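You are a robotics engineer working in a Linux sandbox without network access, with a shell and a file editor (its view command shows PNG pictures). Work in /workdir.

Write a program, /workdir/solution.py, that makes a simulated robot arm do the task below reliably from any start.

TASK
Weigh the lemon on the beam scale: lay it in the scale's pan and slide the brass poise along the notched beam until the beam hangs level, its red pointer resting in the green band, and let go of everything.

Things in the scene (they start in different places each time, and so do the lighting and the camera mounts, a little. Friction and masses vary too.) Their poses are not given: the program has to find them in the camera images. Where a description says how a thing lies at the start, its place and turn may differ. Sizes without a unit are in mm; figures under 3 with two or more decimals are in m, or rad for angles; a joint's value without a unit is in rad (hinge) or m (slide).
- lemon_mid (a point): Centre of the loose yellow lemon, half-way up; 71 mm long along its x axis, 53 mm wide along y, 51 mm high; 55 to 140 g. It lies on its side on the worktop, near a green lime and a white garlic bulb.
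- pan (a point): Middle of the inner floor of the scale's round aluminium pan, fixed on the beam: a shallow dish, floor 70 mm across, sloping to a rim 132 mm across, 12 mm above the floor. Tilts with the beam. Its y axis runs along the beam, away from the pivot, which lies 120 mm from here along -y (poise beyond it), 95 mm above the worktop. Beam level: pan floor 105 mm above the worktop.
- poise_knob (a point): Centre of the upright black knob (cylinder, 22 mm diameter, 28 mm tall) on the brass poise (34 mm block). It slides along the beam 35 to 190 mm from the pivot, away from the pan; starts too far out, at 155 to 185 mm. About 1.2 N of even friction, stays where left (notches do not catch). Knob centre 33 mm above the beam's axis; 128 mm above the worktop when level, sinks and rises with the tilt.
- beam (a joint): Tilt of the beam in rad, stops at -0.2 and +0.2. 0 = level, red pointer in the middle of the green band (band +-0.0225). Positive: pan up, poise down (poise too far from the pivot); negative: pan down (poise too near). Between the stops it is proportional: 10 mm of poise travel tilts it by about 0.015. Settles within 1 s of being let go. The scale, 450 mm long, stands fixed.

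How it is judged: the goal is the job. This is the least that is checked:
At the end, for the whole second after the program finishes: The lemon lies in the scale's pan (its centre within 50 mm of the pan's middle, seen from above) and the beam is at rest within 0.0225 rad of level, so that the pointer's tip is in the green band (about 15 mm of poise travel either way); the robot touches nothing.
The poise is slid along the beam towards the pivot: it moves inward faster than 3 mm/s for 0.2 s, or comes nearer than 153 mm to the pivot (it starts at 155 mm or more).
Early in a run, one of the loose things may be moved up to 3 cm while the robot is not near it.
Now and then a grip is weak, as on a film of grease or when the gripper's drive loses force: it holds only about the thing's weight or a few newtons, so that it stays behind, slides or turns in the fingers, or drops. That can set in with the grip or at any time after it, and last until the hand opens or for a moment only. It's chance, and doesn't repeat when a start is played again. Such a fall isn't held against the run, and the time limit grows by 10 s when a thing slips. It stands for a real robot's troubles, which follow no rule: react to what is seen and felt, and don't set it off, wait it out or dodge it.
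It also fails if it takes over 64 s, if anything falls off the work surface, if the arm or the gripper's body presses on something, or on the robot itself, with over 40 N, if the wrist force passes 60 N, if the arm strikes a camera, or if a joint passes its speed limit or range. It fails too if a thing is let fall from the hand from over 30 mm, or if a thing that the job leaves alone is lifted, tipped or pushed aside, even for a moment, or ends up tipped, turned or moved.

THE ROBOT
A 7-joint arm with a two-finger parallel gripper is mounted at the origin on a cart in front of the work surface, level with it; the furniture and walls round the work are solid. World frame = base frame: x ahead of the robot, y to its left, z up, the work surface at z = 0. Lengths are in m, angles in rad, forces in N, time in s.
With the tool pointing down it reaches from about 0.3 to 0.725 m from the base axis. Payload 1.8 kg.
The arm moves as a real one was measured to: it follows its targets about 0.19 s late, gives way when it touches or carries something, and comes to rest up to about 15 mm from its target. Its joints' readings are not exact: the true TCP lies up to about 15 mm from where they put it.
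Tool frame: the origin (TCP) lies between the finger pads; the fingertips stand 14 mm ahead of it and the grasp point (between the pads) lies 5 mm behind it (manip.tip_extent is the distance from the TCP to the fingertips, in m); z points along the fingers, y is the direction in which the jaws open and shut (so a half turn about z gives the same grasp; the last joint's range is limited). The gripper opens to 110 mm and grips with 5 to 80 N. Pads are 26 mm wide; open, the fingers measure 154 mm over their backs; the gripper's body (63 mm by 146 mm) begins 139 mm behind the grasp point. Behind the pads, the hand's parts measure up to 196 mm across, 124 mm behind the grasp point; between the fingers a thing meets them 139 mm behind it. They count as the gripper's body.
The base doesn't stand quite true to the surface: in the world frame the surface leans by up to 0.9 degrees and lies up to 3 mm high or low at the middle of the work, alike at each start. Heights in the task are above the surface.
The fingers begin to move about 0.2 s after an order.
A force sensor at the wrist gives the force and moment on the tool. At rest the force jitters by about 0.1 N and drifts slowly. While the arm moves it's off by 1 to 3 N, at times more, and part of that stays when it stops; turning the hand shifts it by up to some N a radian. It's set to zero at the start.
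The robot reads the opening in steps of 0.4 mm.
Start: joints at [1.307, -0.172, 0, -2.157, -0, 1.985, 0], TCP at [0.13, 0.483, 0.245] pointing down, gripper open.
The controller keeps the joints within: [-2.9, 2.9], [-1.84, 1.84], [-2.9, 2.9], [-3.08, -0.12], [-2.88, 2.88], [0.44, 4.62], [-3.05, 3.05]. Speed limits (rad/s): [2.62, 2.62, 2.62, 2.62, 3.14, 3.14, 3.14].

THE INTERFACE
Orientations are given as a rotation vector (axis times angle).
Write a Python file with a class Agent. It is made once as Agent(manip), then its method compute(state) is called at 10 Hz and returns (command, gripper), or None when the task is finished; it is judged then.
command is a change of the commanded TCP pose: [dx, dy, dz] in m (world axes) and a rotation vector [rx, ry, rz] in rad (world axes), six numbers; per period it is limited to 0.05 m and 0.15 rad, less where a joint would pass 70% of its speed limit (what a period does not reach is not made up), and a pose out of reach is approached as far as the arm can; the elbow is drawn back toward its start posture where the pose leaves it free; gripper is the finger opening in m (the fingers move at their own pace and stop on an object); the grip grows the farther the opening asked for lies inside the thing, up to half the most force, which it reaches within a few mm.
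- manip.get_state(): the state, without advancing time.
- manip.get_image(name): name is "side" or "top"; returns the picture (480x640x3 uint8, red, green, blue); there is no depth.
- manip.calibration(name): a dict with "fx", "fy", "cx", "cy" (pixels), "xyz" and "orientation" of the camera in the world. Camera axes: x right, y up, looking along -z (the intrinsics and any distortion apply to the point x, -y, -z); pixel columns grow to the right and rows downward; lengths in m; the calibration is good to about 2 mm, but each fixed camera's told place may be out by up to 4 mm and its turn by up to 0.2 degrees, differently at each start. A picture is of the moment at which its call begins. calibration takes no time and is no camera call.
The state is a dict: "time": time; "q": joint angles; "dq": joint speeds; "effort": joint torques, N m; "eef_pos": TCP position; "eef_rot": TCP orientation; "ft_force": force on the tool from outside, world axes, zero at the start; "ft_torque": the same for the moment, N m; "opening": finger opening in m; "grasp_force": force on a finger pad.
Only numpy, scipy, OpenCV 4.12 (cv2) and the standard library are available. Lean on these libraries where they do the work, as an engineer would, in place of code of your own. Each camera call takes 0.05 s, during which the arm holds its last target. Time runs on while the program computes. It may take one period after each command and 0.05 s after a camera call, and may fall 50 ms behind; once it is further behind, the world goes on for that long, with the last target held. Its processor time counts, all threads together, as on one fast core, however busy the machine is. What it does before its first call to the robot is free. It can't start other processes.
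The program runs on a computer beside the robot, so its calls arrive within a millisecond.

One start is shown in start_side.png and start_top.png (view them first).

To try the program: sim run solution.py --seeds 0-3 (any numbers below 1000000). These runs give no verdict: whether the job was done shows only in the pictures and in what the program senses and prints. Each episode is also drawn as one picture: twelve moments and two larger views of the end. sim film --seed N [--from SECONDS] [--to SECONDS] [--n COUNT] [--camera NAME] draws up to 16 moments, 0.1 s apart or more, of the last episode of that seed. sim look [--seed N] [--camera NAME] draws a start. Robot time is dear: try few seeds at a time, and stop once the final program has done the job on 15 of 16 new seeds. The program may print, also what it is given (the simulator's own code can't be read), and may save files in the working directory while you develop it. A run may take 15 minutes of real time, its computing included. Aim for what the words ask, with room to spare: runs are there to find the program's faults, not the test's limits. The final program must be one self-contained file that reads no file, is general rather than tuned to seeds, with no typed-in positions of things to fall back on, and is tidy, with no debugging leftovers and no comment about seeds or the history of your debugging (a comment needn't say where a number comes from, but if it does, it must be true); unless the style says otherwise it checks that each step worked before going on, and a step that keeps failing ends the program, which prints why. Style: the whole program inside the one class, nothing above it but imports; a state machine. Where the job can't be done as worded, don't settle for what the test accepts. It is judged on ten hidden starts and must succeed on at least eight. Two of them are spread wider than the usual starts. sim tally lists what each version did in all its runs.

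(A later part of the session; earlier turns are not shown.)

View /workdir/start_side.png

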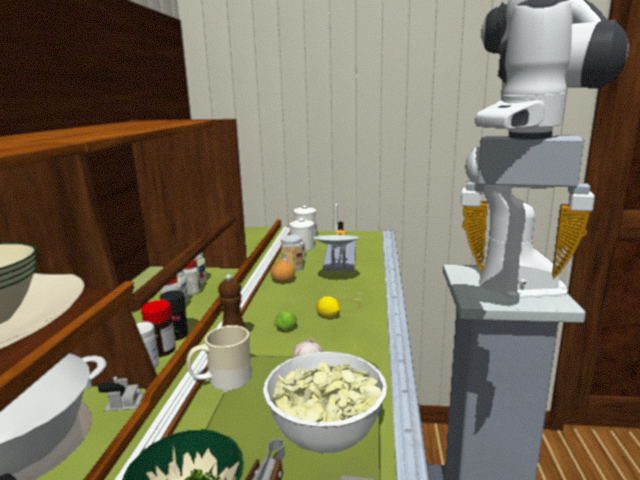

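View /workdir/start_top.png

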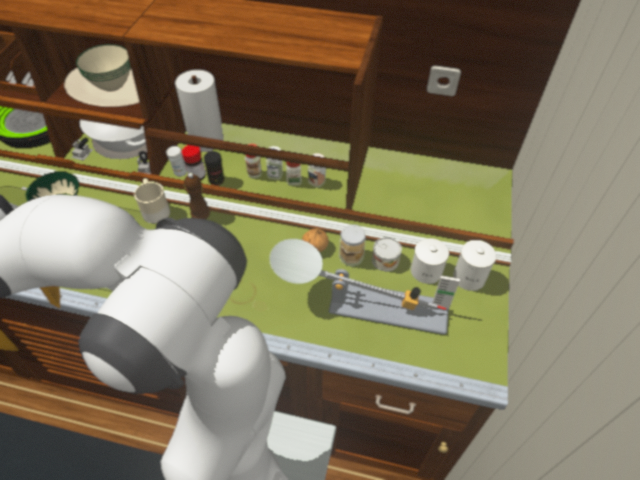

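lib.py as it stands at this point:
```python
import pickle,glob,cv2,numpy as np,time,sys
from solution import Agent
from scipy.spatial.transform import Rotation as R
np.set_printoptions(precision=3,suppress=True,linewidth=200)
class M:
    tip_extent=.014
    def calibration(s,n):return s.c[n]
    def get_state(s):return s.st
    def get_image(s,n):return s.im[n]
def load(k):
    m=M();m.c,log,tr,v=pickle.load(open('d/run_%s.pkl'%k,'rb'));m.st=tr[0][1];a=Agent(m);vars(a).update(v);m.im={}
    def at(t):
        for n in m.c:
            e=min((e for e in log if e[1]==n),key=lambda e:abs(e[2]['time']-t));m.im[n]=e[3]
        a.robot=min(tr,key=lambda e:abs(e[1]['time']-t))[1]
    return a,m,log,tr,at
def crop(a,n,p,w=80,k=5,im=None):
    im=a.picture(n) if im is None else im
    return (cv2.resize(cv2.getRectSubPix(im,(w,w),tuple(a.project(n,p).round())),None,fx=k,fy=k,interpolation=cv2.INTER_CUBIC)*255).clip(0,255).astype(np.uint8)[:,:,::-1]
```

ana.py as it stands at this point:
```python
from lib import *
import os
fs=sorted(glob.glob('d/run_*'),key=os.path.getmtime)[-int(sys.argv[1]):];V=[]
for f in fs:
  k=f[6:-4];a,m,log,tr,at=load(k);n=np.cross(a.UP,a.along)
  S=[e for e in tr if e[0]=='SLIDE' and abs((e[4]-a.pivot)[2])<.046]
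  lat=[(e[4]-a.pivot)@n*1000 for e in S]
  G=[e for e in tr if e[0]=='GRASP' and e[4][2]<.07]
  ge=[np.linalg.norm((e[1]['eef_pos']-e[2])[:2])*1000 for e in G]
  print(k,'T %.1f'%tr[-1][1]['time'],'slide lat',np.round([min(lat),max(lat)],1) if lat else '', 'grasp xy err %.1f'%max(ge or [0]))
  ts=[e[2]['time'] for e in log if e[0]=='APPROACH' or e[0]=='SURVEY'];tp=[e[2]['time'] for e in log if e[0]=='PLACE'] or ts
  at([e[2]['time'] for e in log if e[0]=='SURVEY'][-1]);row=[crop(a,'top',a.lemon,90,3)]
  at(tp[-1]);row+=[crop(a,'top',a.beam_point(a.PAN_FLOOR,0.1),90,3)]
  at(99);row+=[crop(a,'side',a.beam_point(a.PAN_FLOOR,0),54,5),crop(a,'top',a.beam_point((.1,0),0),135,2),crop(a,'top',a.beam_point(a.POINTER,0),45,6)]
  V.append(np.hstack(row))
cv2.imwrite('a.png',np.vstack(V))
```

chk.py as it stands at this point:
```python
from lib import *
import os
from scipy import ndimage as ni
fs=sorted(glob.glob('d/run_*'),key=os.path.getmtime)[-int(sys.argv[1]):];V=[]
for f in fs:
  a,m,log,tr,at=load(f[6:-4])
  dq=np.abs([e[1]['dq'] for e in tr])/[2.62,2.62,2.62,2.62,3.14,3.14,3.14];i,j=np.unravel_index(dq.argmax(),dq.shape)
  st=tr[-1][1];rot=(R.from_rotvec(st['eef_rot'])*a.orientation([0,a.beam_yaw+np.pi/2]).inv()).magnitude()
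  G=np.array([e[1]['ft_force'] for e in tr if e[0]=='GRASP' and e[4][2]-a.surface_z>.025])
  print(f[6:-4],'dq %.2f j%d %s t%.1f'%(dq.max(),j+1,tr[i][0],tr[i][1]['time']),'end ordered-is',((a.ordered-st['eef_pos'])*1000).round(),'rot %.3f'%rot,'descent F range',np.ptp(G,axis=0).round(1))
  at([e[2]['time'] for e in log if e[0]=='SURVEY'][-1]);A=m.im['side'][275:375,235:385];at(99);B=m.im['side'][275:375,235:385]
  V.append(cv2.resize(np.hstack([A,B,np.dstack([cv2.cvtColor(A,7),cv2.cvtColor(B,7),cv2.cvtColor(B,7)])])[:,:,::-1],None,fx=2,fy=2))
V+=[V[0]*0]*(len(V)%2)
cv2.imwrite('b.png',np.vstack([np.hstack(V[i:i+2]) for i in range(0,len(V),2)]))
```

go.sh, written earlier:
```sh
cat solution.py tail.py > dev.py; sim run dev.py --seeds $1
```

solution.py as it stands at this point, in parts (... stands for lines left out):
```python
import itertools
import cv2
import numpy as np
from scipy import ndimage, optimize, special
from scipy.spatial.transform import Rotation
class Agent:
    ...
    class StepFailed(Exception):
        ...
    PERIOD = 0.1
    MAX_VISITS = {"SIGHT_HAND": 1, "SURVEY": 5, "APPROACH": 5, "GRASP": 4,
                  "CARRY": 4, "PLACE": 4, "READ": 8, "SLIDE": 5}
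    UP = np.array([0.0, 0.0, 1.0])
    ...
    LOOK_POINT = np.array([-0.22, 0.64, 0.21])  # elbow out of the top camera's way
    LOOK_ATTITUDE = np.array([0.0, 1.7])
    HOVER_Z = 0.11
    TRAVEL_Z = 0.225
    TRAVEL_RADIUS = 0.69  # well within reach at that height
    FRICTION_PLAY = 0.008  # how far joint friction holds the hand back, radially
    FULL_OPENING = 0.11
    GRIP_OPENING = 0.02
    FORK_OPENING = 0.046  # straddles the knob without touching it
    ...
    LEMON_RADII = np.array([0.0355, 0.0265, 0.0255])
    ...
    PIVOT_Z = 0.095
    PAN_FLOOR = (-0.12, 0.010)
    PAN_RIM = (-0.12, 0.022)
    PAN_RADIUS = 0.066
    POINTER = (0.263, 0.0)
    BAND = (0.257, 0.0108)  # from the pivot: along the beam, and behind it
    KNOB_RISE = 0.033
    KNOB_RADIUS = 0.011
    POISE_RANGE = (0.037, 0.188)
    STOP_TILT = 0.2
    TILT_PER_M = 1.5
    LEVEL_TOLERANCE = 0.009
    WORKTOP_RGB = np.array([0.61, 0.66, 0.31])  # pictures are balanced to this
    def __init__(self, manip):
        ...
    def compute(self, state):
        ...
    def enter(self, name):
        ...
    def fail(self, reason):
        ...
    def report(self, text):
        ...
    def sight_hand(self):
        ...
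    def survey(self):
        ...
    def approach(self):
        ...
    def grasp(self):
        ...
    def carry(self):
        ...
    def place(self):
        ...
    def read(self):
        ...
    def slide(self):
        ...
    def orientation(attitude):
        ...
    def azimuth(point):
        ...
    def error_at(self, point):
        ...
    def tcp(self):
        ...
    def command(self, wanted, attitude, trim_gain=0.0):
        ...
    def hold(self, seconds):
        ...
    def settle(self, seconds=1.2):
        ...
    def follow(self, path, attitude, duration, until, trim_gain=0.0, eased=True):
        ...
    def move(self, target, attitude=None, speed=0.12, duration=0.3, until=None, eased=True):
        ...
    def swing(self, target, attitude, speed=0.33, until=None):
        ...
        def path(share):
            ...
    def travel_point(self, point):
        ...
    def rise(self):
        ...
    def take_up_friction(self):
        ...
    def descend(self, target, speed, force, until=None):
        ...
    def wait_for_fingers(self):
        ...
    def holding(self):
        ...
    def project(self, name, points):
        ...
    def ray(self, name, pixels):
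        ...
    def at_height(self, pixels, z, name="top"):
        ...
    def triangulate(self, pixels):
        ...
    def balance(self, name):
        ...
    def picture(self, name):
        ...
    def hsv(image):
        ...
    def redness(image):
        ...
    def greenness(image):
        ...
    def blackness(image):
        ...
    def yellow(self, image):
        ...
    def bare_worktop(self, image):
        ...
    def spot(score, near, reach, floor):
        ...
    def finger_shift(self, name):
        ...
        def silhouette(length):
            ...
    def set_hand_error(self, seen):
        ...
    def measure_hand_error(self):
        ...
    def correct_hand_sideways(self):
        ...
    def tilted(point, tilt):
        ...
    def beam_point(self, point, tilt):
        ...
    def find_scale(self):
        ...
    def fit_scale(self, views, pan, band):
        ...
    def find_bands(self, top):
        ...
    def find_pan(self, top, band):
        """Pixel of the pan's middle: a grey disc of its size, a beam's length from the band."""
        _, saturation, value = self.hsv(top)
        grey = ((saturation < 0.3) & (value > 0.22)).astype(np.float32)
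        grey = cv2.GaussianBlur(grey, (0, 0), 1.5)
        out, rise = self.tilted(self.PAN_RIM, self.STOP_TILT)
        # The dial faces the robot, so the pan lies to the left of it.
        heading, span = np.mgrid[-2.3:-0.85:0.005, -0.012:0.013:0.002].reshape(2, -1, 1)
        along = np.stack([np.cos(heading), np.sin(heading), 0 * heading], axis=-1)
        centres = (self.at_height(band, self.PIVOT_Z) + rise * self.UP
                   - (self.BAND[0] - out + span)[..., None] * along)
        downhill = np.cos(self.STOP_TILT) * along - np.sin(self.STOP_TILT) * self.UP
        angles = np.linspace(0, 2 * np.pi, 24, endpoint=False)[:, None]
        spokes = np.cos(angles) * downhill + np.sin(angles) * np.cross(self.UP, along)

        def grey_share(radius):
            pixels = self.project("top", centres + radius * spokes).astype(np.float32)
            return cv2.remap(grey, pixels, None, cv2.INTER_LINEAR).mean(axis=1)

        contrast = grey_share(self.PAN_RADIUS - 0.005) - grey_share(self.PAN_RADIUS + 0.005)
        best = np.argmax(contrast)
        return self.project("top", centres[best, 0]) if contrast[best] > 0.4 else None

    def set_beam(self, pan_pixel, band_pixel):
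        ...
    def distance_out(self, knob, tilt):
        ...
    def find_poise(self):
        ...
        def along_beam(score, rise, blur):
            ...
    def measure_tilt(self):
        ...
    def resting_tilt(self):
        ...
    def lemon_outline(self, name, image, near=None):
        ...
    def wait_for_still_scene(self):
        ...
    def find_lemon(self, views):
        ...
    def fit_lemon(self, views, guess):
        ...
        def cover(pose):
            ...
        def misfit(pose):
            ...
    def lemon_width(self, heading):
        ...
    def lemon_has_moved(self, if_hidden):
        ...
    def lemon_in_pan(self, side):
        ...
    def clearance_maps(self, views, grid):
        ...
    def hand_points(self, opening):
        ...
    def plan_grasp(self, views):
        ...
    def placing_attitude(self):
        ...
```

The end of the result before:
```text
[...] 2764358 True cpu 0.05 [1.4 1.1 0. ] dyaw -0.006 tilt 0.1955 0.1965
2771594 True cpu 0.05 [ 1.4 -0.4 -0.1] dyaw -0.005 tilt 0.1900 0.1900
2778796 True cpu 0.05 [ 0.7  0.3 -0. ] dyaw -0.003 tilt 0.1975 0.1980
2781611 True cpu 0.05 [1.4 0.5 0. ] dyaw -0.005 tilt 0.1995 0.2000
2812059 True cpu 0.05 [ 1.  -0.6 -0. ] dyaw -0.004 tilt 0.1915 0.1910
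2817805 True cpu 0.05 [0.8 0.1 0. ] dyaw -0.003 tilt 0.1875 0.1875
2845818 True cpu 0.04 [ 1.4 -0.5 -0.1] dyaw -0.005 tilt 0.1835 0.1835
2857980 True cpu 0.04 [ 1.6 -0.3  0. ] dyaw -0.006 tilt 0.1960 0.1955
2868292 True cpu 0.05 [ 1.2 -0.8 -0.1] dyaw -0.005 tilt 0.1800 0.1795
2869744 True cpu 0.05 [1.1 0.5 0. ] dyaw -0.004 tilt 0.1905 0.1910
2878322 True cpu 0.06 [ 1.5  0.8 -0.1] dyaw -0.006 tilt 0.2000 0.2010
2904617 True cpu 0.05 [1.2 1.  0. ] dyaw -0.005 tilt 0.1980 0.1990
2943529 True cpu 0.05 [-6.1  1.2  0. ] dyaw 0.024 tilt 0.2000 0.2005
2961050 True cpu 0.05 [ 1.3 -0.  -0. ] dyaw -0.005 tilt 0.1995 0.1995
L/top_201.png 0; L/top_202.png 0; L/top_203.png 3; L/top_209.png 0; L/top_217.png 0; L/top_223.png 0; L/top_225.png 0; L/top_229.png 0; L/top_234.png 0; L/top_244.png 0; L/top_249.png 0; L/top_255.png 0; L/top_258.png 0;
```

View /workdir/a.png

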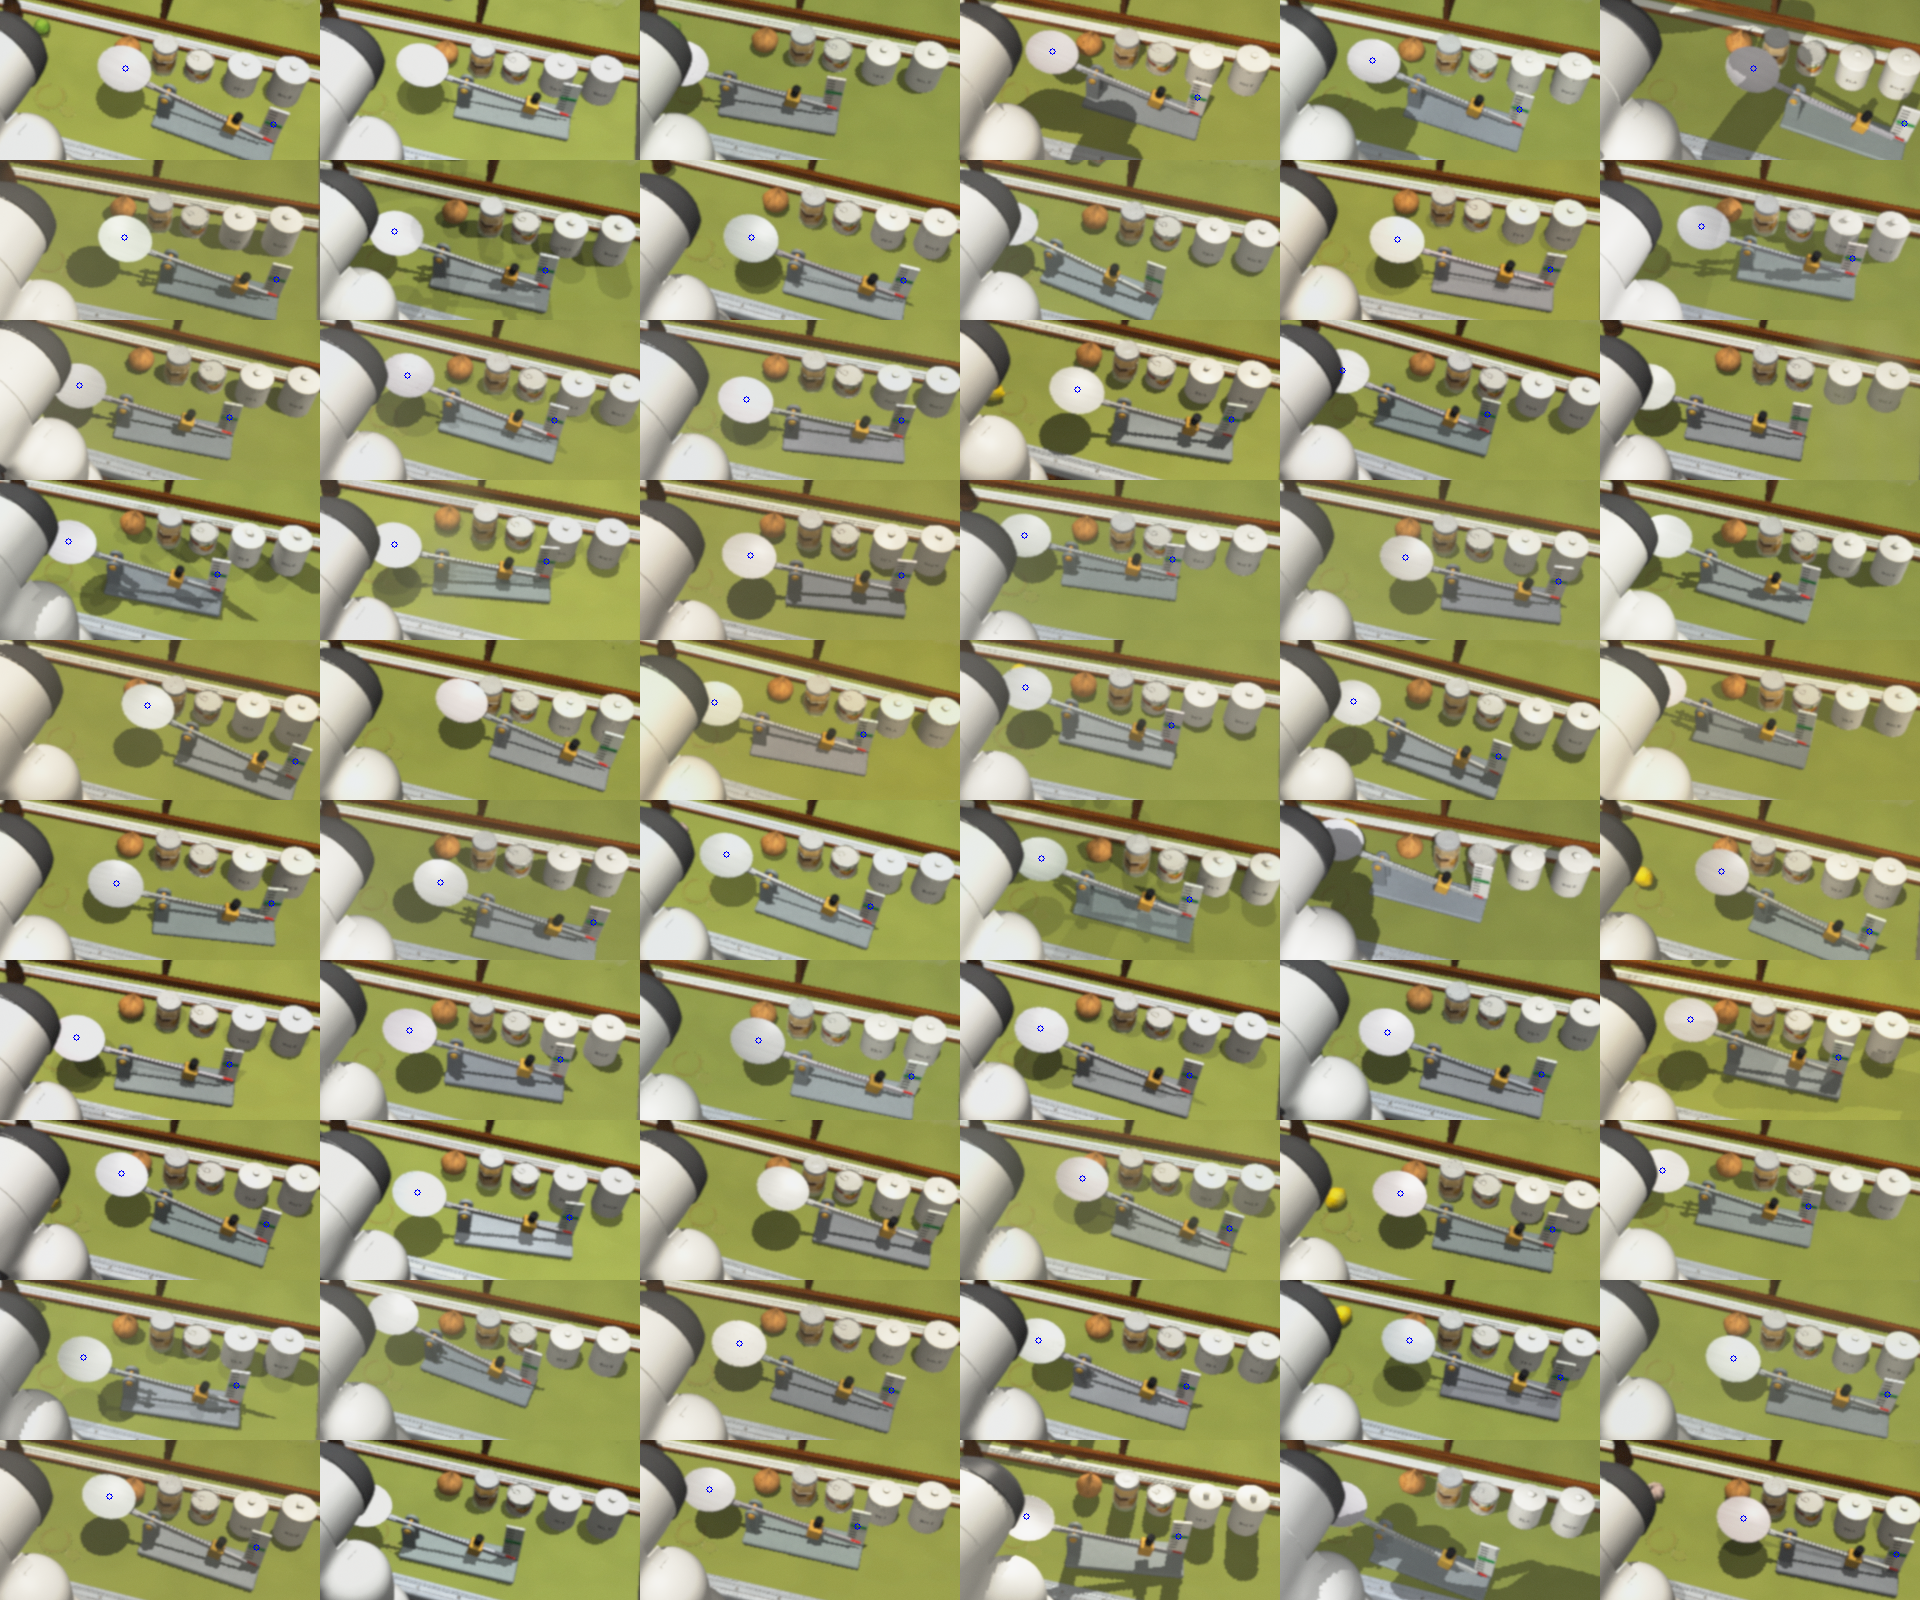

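```bash
cd /workdir; python3 - <<'E'
from lib import *
src=open('solution.py').read().replace("        best = np.argmax(contrast)\n","        best = np.argmax(contrast);print('   c %.2f span %.3f'%(contrast[best],span[best,0]),end='');self.dbg=grey\n").replace("-0.012:0.013:0.002","-0.04:0.041:0.002")
ns={};exec(src,ns);V=[]
for f in sorted(glob.glob('d/run_*')):
  a,m,log,tr,at=load(f[6:-4]);at(3);b=ns['Agent'](m);b.gain=a.gain;b.find_scale();print(' f %.0f'%m.c['top']['fx'],end=';')
  if '2943529' in f:
    im=m.im['top'].copy()
    an=np.linspace(0,6.28,24)[:,None];c=b.beam_point(b.PAN_RIM,.2)+.066*(np.cos(an)*(b.along*.98-.2*b.UP)+np.sin(an)*np.cross(b.UP,b.along))
    for u in b.project('top',c).round().astype(int): im[u[1],u[0]]=(255,0,0)
    V.append(np.hstack([im[190:350,220:510,::-1],np.dstack([b.dbg[190:350,220:510]*255]*3).astype(np.uint8)]))
print()
a,m,log,tr,at=load('2621851');a=ns['Agent'](m)
for k in(201,225,244):
  m.im={'top':cv2.imread('L/top_%d.png'%k)[:,:,::-1]};a.balance('top');top=a.picture('top');print(k,a.find_pan(top,next(a.find_bands(top))))
  V.append(np.hstack([m.im['top'][190:350,220:510,::-1],np.dstack([a.dbg[190:350,220:510]*255]*3).astype(np.uint8)]))
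cv2.imwrite('a.png',cv2.resize(np.vstack(V),None,fx=2,fy=2))
E
```

View /workdir/a.png

```text
   c 0.71 span 0.000 f 524;   c 0.59 span 0.000 f 524;   c 0.66 span -0.004 f 524;   c 0.69 span -0.002 f 524;   c 0.66 span 0.002 f 524;   c 0.68 span 0.000 f 524;   c 0.68 span 0.000 f 524;   c 0.62 span 0.000 f 524;   c 0.67 span -0.002 f 524;   c 0.68 span 0.000 f 524;   c 0.71 span 0.000 f 524;   c 0.66 span 0.000 f 524;   c 0.64 span 0.000 f 524;   c 0.73 span -0.004 f 524;   c 0.70 span -0.002 f 524;   c 0.68 span -0.004 f 524;   c 0.68 span -0.002 f 524;   c 0.64 span 0.000 f 524;   c 0.67 span 0.000 f 524;   c 0.42 span -0.002 f 524;   c 0.70 span -0.002 f 524;
   c 0.66 span -0.022201 [292.11  253.905]
   c 0.51 span -0.018225 [331.786 250.035]
   c 0.67 span -0.022244 [333.566 257.921]
```

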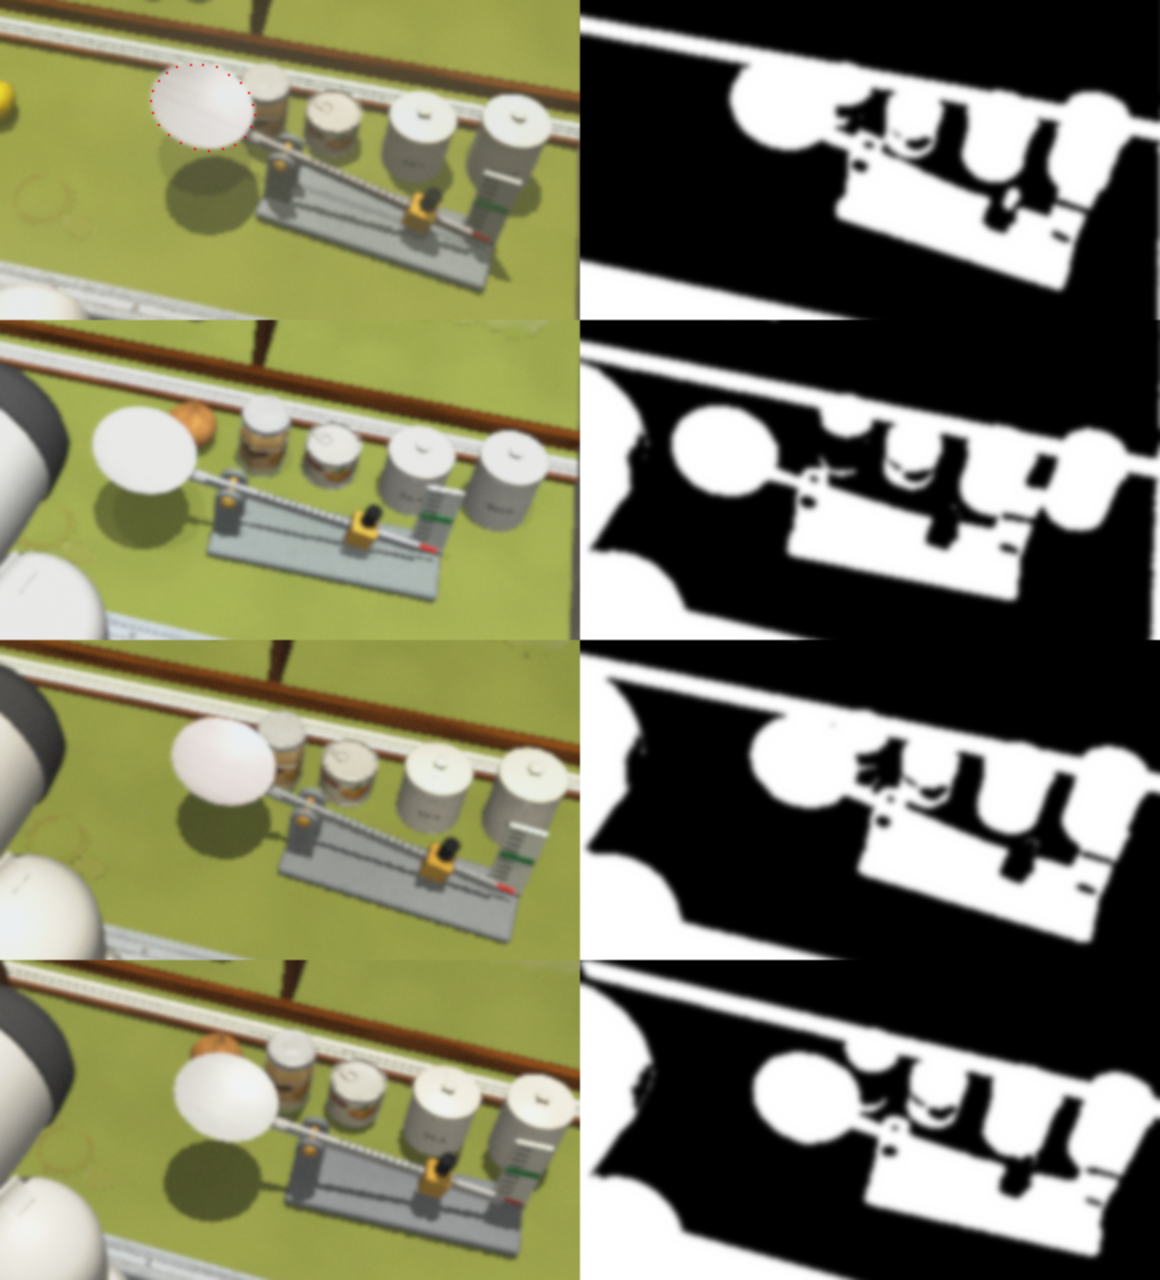

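```bash
cd /workdir; sed -i 's/contrast\[best\] > 0.4/contrast[best] > 0.25/' solution.py
cat > flt.sh <<'E'
grep -v "drawn\|SIGHT_HAND err\|> APPR\|> SLIDE\|> READ\|> GRASP\|> PLACE\|\[0.1\]\|printed\|> DONE\| id " | sed 's/(forces smoothed.*limit)//'
E
sh go.sh 102,205,220,225,234,257 | sh flt.sh; python3 ana.py 6; python3 chk.py 6
```

View /workdir/a.png

```text
seed 102: ran (32.15 s, 0.1 s of it while the program computed)
  peaks : {'wrist_N': 7.79, 'joint_speed': 0.4}
      5.7 s SURVEY: lemon at [0.563 0.188], 23 mm of room
      [13.8] -> CARRY err [-8.4  4.2 -6.4] open 0.0472 gf 39.9 tcp [0.563 0.188 0.015] sz 0.0046
     23.3 s READ: tilt +0.0919 rad, poise at 175 mm
     30.7 s READ: tilt +0.0020 rad, poise at 113 mm
seed 205: ran (32.61 s, 0.11 s of it while the program computed)
  peaks : {'wrist_N': 8.26, 'joint_speed': 0.41}
      6.0 s SURVEY: lemon at [0.428 0.269], 23 mm of room
      [13.5] -> CARRY err [ -6.2   4.7 -11.4] open 0.0472 gf 40.0 tcp [0.428 0.271 0.007] sz -0.0061
     24.4 s READ: tilt +0.0680 rad, poise at 170 mm
     31.2 s READ: tilt +0.0023 rad, poise at 123 mm
seed 220: ran (33.85 s, 0.1 s of it while the program computed)
  peaks : {'wrist_N': 6.81, 'joint_speed': 0.42}
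      5.3 s SURVEY: lemon at [0.506 0.419], 23 mm of room
      [12.6] -> CARRY err [ -7.    2.7 -11.7] open 0.0484 gf 40.0 tcp [0.506 0.42  0.01 ] sz -0.0026
     24.8 s READ: tilt +0.0660 rad, poise at 164 mm
     32.4 s READ: tilt +0.0029 rad, poise at 119 mm
seed 225: ran (31.75 s, 0.1 s of it while the program computed)
  peaks : {'wrist_N': 7.39, 'joint_speed': 0.31}
      6.0 s SURVEY: lemon at [0.507 0.395], 23 mm of room
      [13.2] -> CARRY err [ -5.7   5.2 -10.3] open 0.0464 gf 39.9 tcp [0.507 0.395 0.011] sz -0.0018
     23.1 s READ: tilt +0.0835 rad, poise at 173 mm
     30.3 s READ: tilt -0.0011 rad, poise at 117 mm
seed 234: ran (30.67 s, 0.12 s of it while the program computed)
  peaks : {'wrist_N': 6.43, 'joint_speed': 0.4}
      6.0 s SURVEY: lemon at [0.681 0.194], 5 mm of room
      [14.2] -> CARRY err [ -8.7   3.8 -10.5] open 0.0564 gf 36.6 tcp [0.682 0.193 0.013] sz -0.0028
     22.0 s READ: tilt +0.0813 rad, poise at 168 mm
     29.2 s READ: tilt +0.0030 rad, poise at 114 mm
seed 257: ran (34.91 s, 0.11 s of it while the program computed)
  peaks : {'wrist_N': 6.92, 'joint_speed': 0.41}
      6.0 s SURVEY: lemon at [0.595 0.223], 23 mm of room
      [15.1] -> CARRY err [ -5.3   3.7 -10. ] open 0.0480 gf 39.9 tcp [0.601 0.225 0.015] sz -0.0024
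     25.9 s READ: tilt +0.0993 rad, poise at 185 mm
     33.5 s READ: tilt +0.0025 rad, poise at 118 mm
6 run
2946192 T 30.3 slide lat [-5.5  4.8] grasp xy err 4.3
2637068 T 32.4 slide lat [-4.1  4. ] grasp xy err 1.7
2848902 T 31.2 slide lat [-4.8  3.9] grasp xy err 3.4
2575919 T 30.7 slide lat [-6.   4.4] grasp xy err 4.5
2829361 T 33.5 slide lat [-6.3  4.9] grasp xy err 6.0
2804588 T 29.2 slide lat [-6.   6.3] grasp xy err 2.8
2946192 dq 0.31 j4 SURVEY t1.2 end ordered-is [-3. -3.  5.] rot 0.017 descent F range [1.2 1.1 1.8]
2637068 dq 0.42 j7 READ t22.8 end ordered-is [-2.  0.  5.] rot 0.010 descent F range [1.8 0.8 2.2]
2848902 dq 0.41 j7 CARRY t16.4 end ordered-is [-3. -2.  5.] rot 0.012 descent F range [1.4 1.2 1.8]
2575919 dq 0.40 j7 CARRY t15.9 end ordered-is [-2.  0.  5.] rot 0.008 descent F range [1.1 0.8 2. ]
2829361 dq 0.41 j7 READ t23.8 end ordered-is [-1.  3.  5.] rot 0.016 descent F range [1.9 1.  1.8]
2804588 dq 0.40 j4 CARRY t16.1 end ordered-is [-2. -1.  5.] rot 0.008 descent F range [1.1 0.9 1.2]
```

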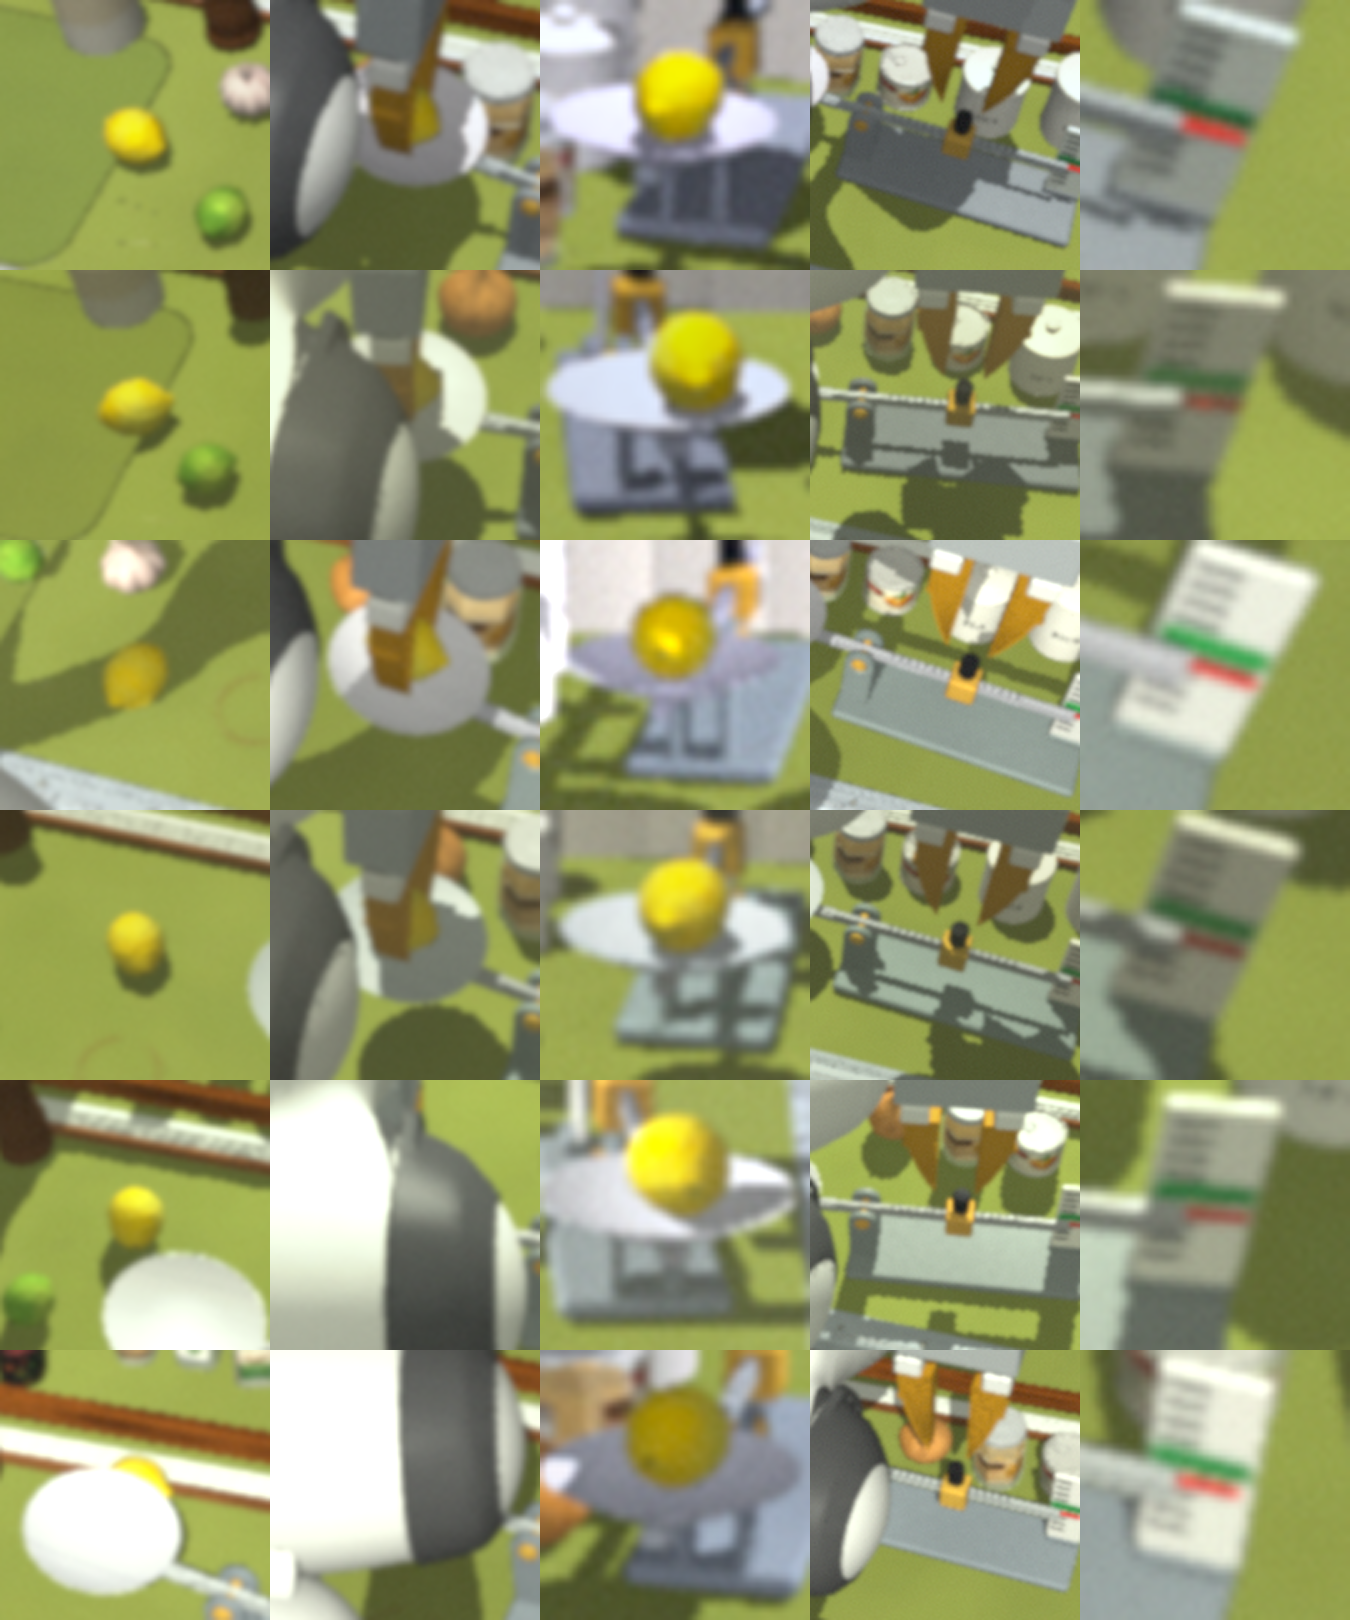

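```bash
cd /workdir; md5sum solution.py; sim run solution.py --seeds 1000-1007 | sed 's/(forces smoothed.*limit)//' | grep -v printed
```

```text
ba110dbcbe7236c471f1ff7da02f505c  solution.py
seed 1000: ran (31.07 s, 0.07 s of it while the program computed)
  peaks : {'wrist_N': 6.93, 'joint_speed': 0.33}
      6.0 s SURVEY: lemon at [0.541 0.407], 23 mm of room
     22.6 s READ: tilt +0.0763 rad, poise at 172 mm
     29.6 s READ: tilt +0.0009 rad, poise at 121 mm
seed 1001: ran (33.55 s, 0.1 s of it while the program computed)
  peaks : {'wrist_N': 7.67, 'joint_speed': 0.43}
      4.0 s SURVEY: lemon at [0.533 0.231], 23 mm of room
     24.2 s READ: tilt +0.1111 rad, poise at 158 mm
     32.1 s READ: tilt +0.0020 rad, poise at 83 mm
seed 1002: ran (33.96 s, 0.11 s of it while the program computed)
  peaks : {'wrist_N': 7.36, 'joint_speed': 0.41}
      6.0 s SURVEY: lemon at [0.571 0.18 ], 23 mm of room
     24.4 s READ: tilt +0.1215 rad, poise at 169 mm
     32.5 s READ: tilt +0.0065 rad, poise at 89 mm
seed 1003: ran (34.01 s, 0.11 s of it while the program computed)
  peaks : {'wrist_N': 8.13, 'joint_speed': 0.43}
      6.0 s SURVEY: lemon at [0.501 0.29 ], 23 mm of room
     23.7 s READ: tilt +0.1499 rad, poise at 178 mm
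     32.6 s READ: tilt +0.0026 rad, poise at 78 mm
seed 1004: ran (33.41 s, 0.11 s of it while the program computed)
  peaks : {'wrist_N': 9.19, 'joint_speed': 0.42}
      5.3 s SURVEY: lemon at [0.378 0.307], 23 mm of room
     24.0 s READ: tilt +0.0850 rad, poise at 174 mm
     32.0 s READ: tilt +0.0000 rad, poise at 117 mm
seed 1005: ran (37.05 s, 0.1 s of it while the program computed)
  peaks : {'wrist_N': 7.79, 'joint_speed': 0.41}
      6.0 s SURVEY: lemon at [0.516 0.213], 23 mm of room
     27.4 s READ: tilt +0.1224 rad, poise at 180 mm
     35.6 s READ: tilt +0.0015 rad, poise at 99 mm
seed 1006: ran (32.33 s, 0.13 s of it while the program computed)
  peaks : {'wrist_N': 6.95, 'joint_speed': 0.42}
      4.8 s SURVEY: lemon at [0.569 0.273], 23 mm of room
     23.3 s READ: tilt +0.0985 rad, poise at 179 mm
     30.9 s READ: tilt +0.0015 rad, poise at 113 mm
seed 1007: ran (33.55 s, 0.15 s of it while the program computed)
  peaks : {'wrist_N': 7.24, 'joint_speed': 0.48}
      4.5 s SURVEY: lemon at [0.652 0.198], 22 mm of room
     23.9 s READ: tilt +0.1255 rad, poise at 173 mm
     32.1 s READ: tilt +0.0035 rad, poise at 89 mm
seed 1000 drawn, picture: /workdir/pics/film_56_1000.png
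seed 1001 drawn, picture: /workdir/pics/film_56_1001.png
seed 1002 drawn, picture: /workdir/pics/film_56_1002.png
seed 1003 drawn, picture: /workdir/pics/film_56_1003.png
seed 1004 drawn, picture: /workdir/pics/film_56_1004.png
seed 1005 drawn, picture: /workdir/pics/film_56_1005.png
seed 1006 drawn, picture: /workdir/pics/film_56_1006.png
seed 1007 drawn, picture: /workdir/pics/film_56_1007.png
8 run
```

```bash
cd /workdir; sim run solution.py --seeds 1008-1015 | sed 's/(forces smoothed.*limit)//' | grep -v "printed\|drawn"
python3 - <<'E'
import cv2,glob,numpy as np
V=[]
for s in range(1000,1016):
    im=cv2.imread(glob.glob(f'pics/film_*_{s}.png')[0]);H=675
    early=cv2.resize(im[85:200,600+100:600+200],(200,230),interpolation=cv2.INTER_CUBIC)
    row=np.hstack([early,im[H+170:H+400,800:1000],im[H+150:H+380,110:500]]);cv2.putText(row,str(s),(5,18),0,.6,(255,255,255),2);V.append(row)
cv2.imwrite('a.png',np.vstack([np.hstack(V[i:i+2]) for i in range(0,16,2)]))
E
```

View /workdir/a.png

```text
seed 1008: ran (30.33 s, 0.08 s of it while the program computed)
  peaks : {'wrist_N': 8.1, 'joint_speed': 0.3}
      5.3 s SURVEY: lemon at [0.521 0.238], 22 mm of room
     21.0 s READ: tilt +0.1096 rad, poise at 184 mm
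     28.9 s READ: tilt +0.0021 rad, poise at 110 mm
seed 1009: ran (31.88 s, 0.13 s of it while the program computed)
  peaks : {'wrist_N': 6.85, 'joint_speed': 0.34}
      5.0 s SURVEY: lemon at [0.419 0.469], 23 mm of room
     21.8 s READ: tilt +0.1355 rad, poise at 181 mm
     30.4 s READ: tilt +0.0060 rad, poise at 91 mm
seed 1010: ran (33.44 s, 0.09 s of it while the program computed)
  peaks : {'wrist_N': 8.33, 'joint_speed': 0.41}
      5.7 s SURVEY: lemon at [0.44  0.298], 23 mm of room
     24.5 s READ: tilt +0.0950 rad, poise at 179 mm
     32.0 s READ: tilt -0.0015 rad, poise at 114 mm
seed 1011: ran (32.75 s, 0.05 s of it while the program computed)
  peaks : {'wrist_N': 7.1, 'joint_speed': 0.3}
      6.0 s SURVEY: lemon at [0.457 0.484], 23 mm of room
     22.9 s READ: tilt +0.1285 rad, poise at 158 mm
     31.3 s READ: tilt +0.0051 rad, poise at 72 mm
seed 1012: ran (32.89 s, 0.24 s of it while the program computed)
  peaks : {'wrist_N': 7.68, 'joint_speed': 0.41}
      6.0 s SURVEY: lemon at [0.547 0.244], 23 mm of room
     23.9 s READ: tilt +0.0960 rad, poise at 171 mm
     31.4 s READ: tilt +0.0059 rad, poise at 108 mm
seed 1013: ran (32.79 s, 0.14 s of it while the program computed)
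  peaks : {'wrist_N': 7.25, 'joint_speed': 0.42}
      6.0 s SURVEY: lemon at [0.578 0.236], 23 mm of room
     23.3 s READ: tilt +0.1111 rad, poise at 177 mm
     31.3 s READ: tilt +0.0016 rad, poise at 103 mm
seed 1014: ran (32.62 s, 0.12 s of it while the program computed)
  peaks : {'wrist_N': 8.03, 'joint_speed': 0.38}
      6.0 s SURVEY: lemon at [0.494 0.297], 23 mm of room
     23.0 s READ: tilt +0.1184 rad, poise at 170 mm
     31.2 s READ: tilt +0.0009 rad, poise at 92 mm
seed 1015: ran (31.87 s, 0.12 s of it while the program computed)
  peaks : {'wrist_N': 7.74, 'joint_speed': 0.31}
      6.0 s SURVEY: lemon at [0.528 0.366], 23 mm of room
     22.6 s READ: tilt +0.1078 rad, poise at 156 mm
     30.4 s READ: tilt +0.0020 rad, poise at 84 mm
8 run
```

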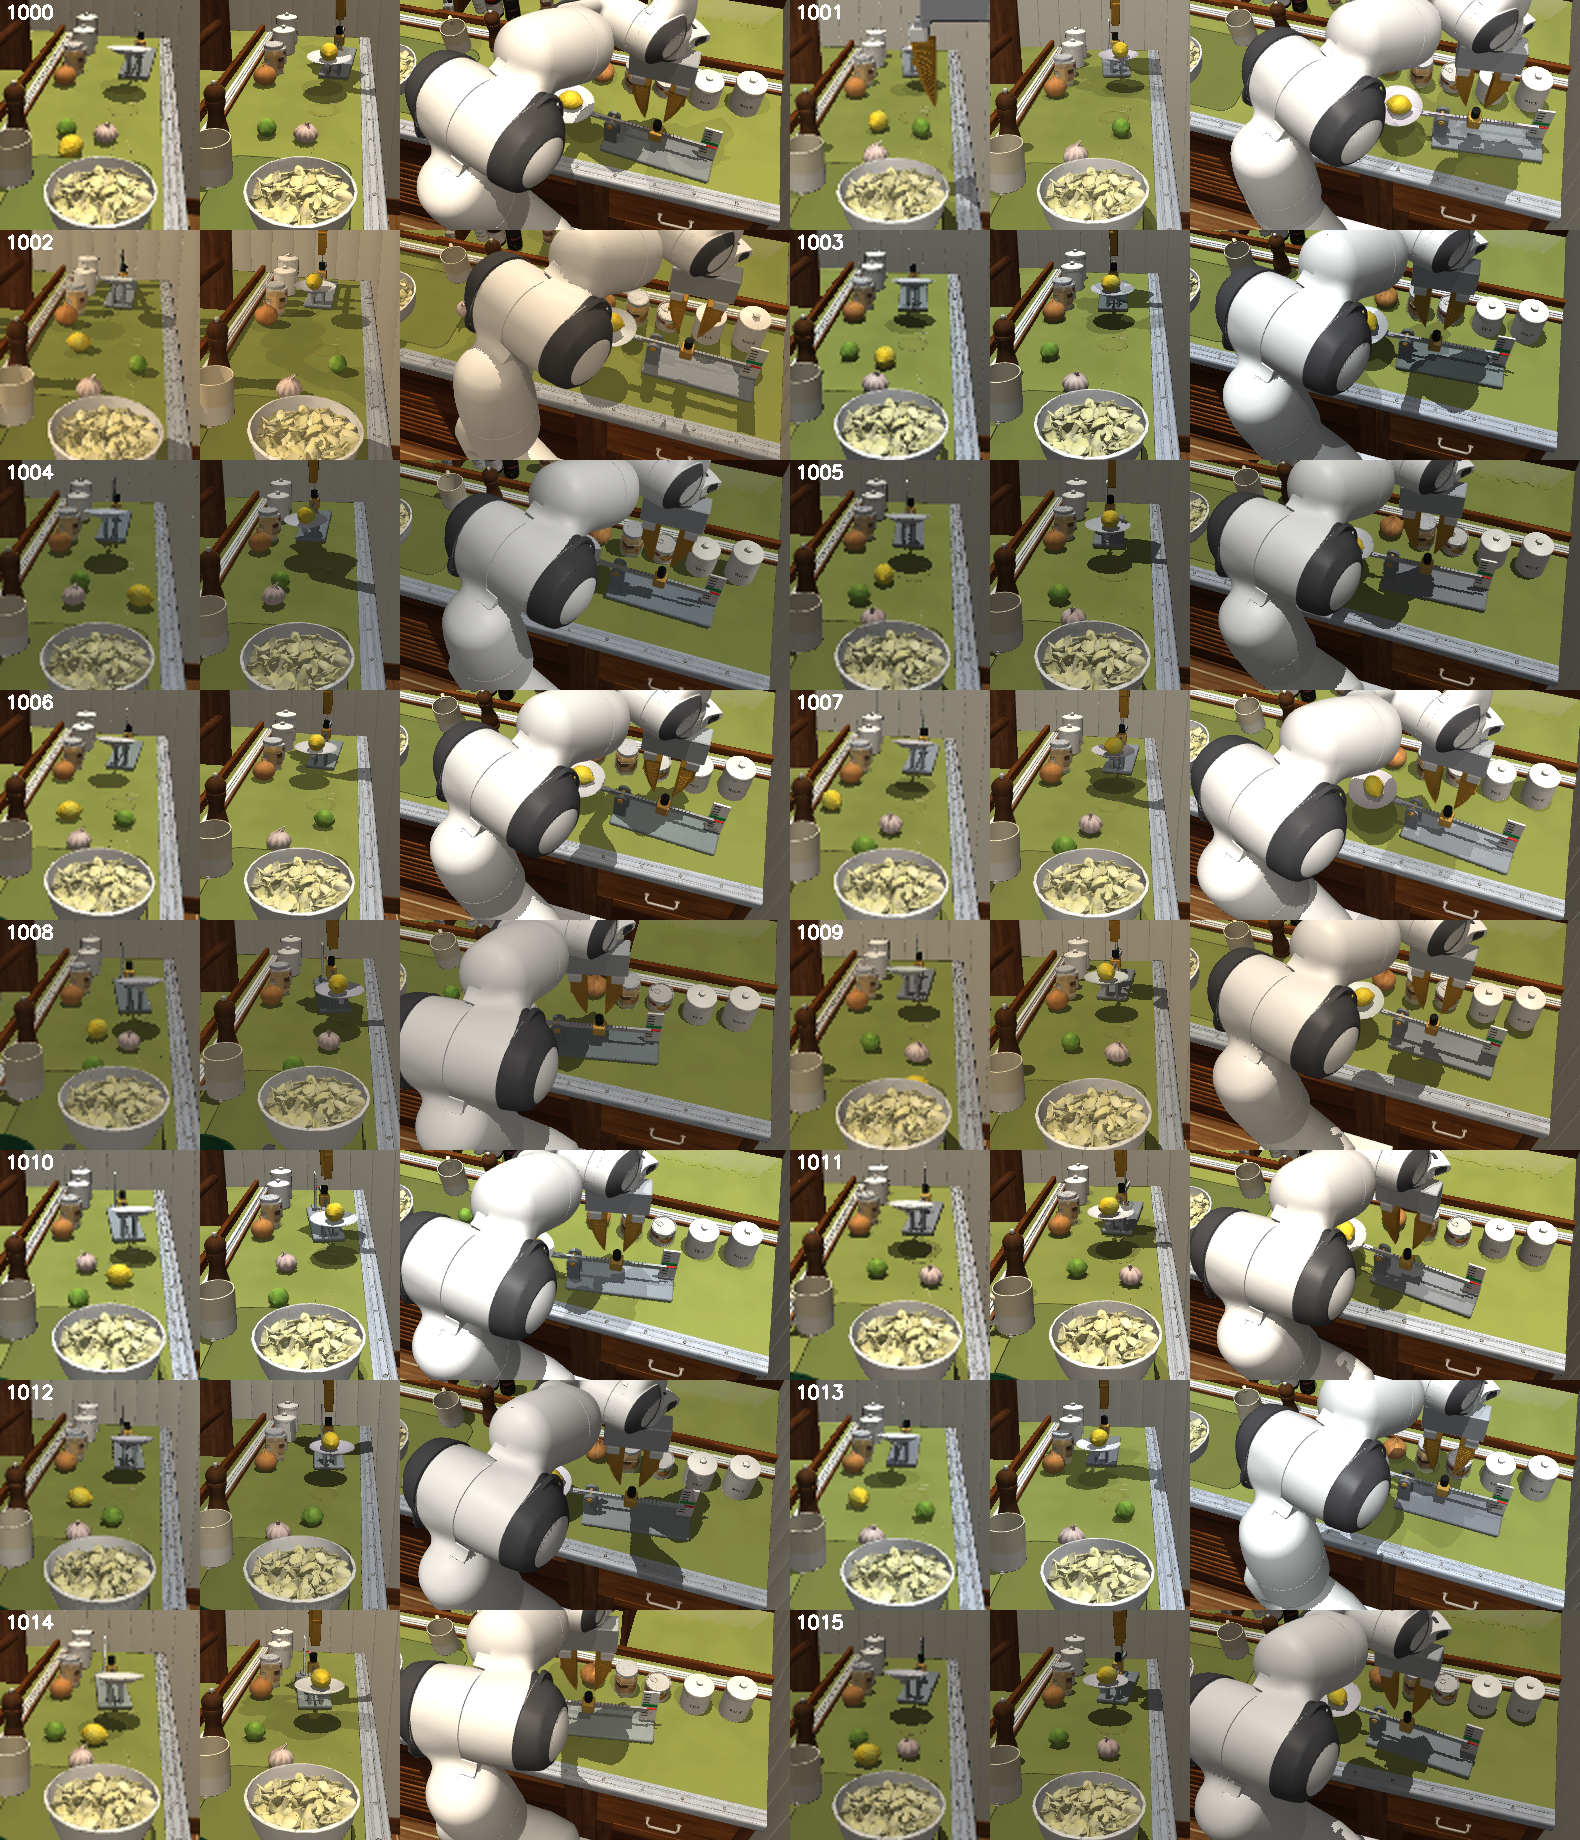

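```bash
cd /workdir; md5sum solution.py; python3 - <<'E'
import ast
src=open('solution.py').read();t=ast.parse(src)
print([type(n).__name__ for n in t.body], len(src.splitlines()))
c=t.body[-1];d={getattr(n,'name',None) for n in c.body}|{x.id for n in c.body if isinstance(n,ast.Assign) for x in n.targets}
A=[n for n in ast.walk(c) if isinstance(n,ast.Attribute) and getattr(n.value,'id','')=='self']
d|={n.attr for n in A if isinstance(n.ctx,ast.Store)};u={n.attr for n in A if isinstance(n.ctx,ast.Load)}
print('undefined',u-d,'unused',d-u-{None})
E
grep -n -i "seed\|open(\|debug" solution.py; sim tally | tail -30; rm -f dev.py inj.py cal.py old.py
```

```text
ba110dbcbe7236c471f1ff7da02f505c  solution.py
['Import', 'Import', 'Import', 'ImportFrom', 'ImportFrom', 'ClassDef'] 861
undefined set() unused {'compute', '__init__'}
versions 1-2: 2 runs
version 3, probe2.py: 10 runs, on seeds 2-11; peak wrist force 2 N, highest fall 0 mm, largest shift of a thing to be left alone 0 mm
version 4, dev.py: 2 runs, on seeds 1-2; peak wrist force 8 N, highest fall 0 mm, largest shift of a thing to be left alone 0 mm
version 5, cal.py: 3 runs, on seeds 2,6-7; peak wrist force 11 N, highest fall 0 mm, largest shift of a thing to be left alone 0 mm
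version 6, dev.py: 5 runs, on seeds 2-6; peak wrist force 8 N, highest fall 1 mm, largest shift of a thing to be left alone 0 mm
version 7, dev.py: 8 runs, on seeds 7-14; peak wrist force 9 N, highest fall 1 mm, largest shift of a thing to be left alone 0 mm
version 8, dev.py: 1 runs, on seeds 12; peak wrist force 6 N, highest fall 0 mm, largest shift of a thing to be left alone 0 mm
version 9, inj.py: 1 runs, on seeds 3; peak wrist force 6 N, highest fall 0 mm, largest shift of a thing to be left alone 0 mm
version 10, inj.py: 1 runs, on seeds 14; peak wrist force 17 N, highest fall 101 mm, largest shift of a thing to be left alone 0 mm
version 11, inj.py: 1 runs, on seeds 10; peak wrist force 9 N, highest fall 55 mm, largest shift of a thing to be left alone 0 mm
version 12, dev.py: 8 runs, on seeds 100-107; peak wrist force 9 N, highest fall 0 mm, largest shift of a thing to be left alone 0 mm
version 13, dev.py: 6 runs, on seeds 102,205,220,225,234,257; peak wrist force 8 N, highest fall 0 mm, largest shift of a thing to be left alone 0 mm
version 14, solution.py as it stands: 16 runs, on seeds 1000-1015; peak wrist force 9 N, highest fall 1 mm, largest shift of a thing to be left alone 0 mm
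```

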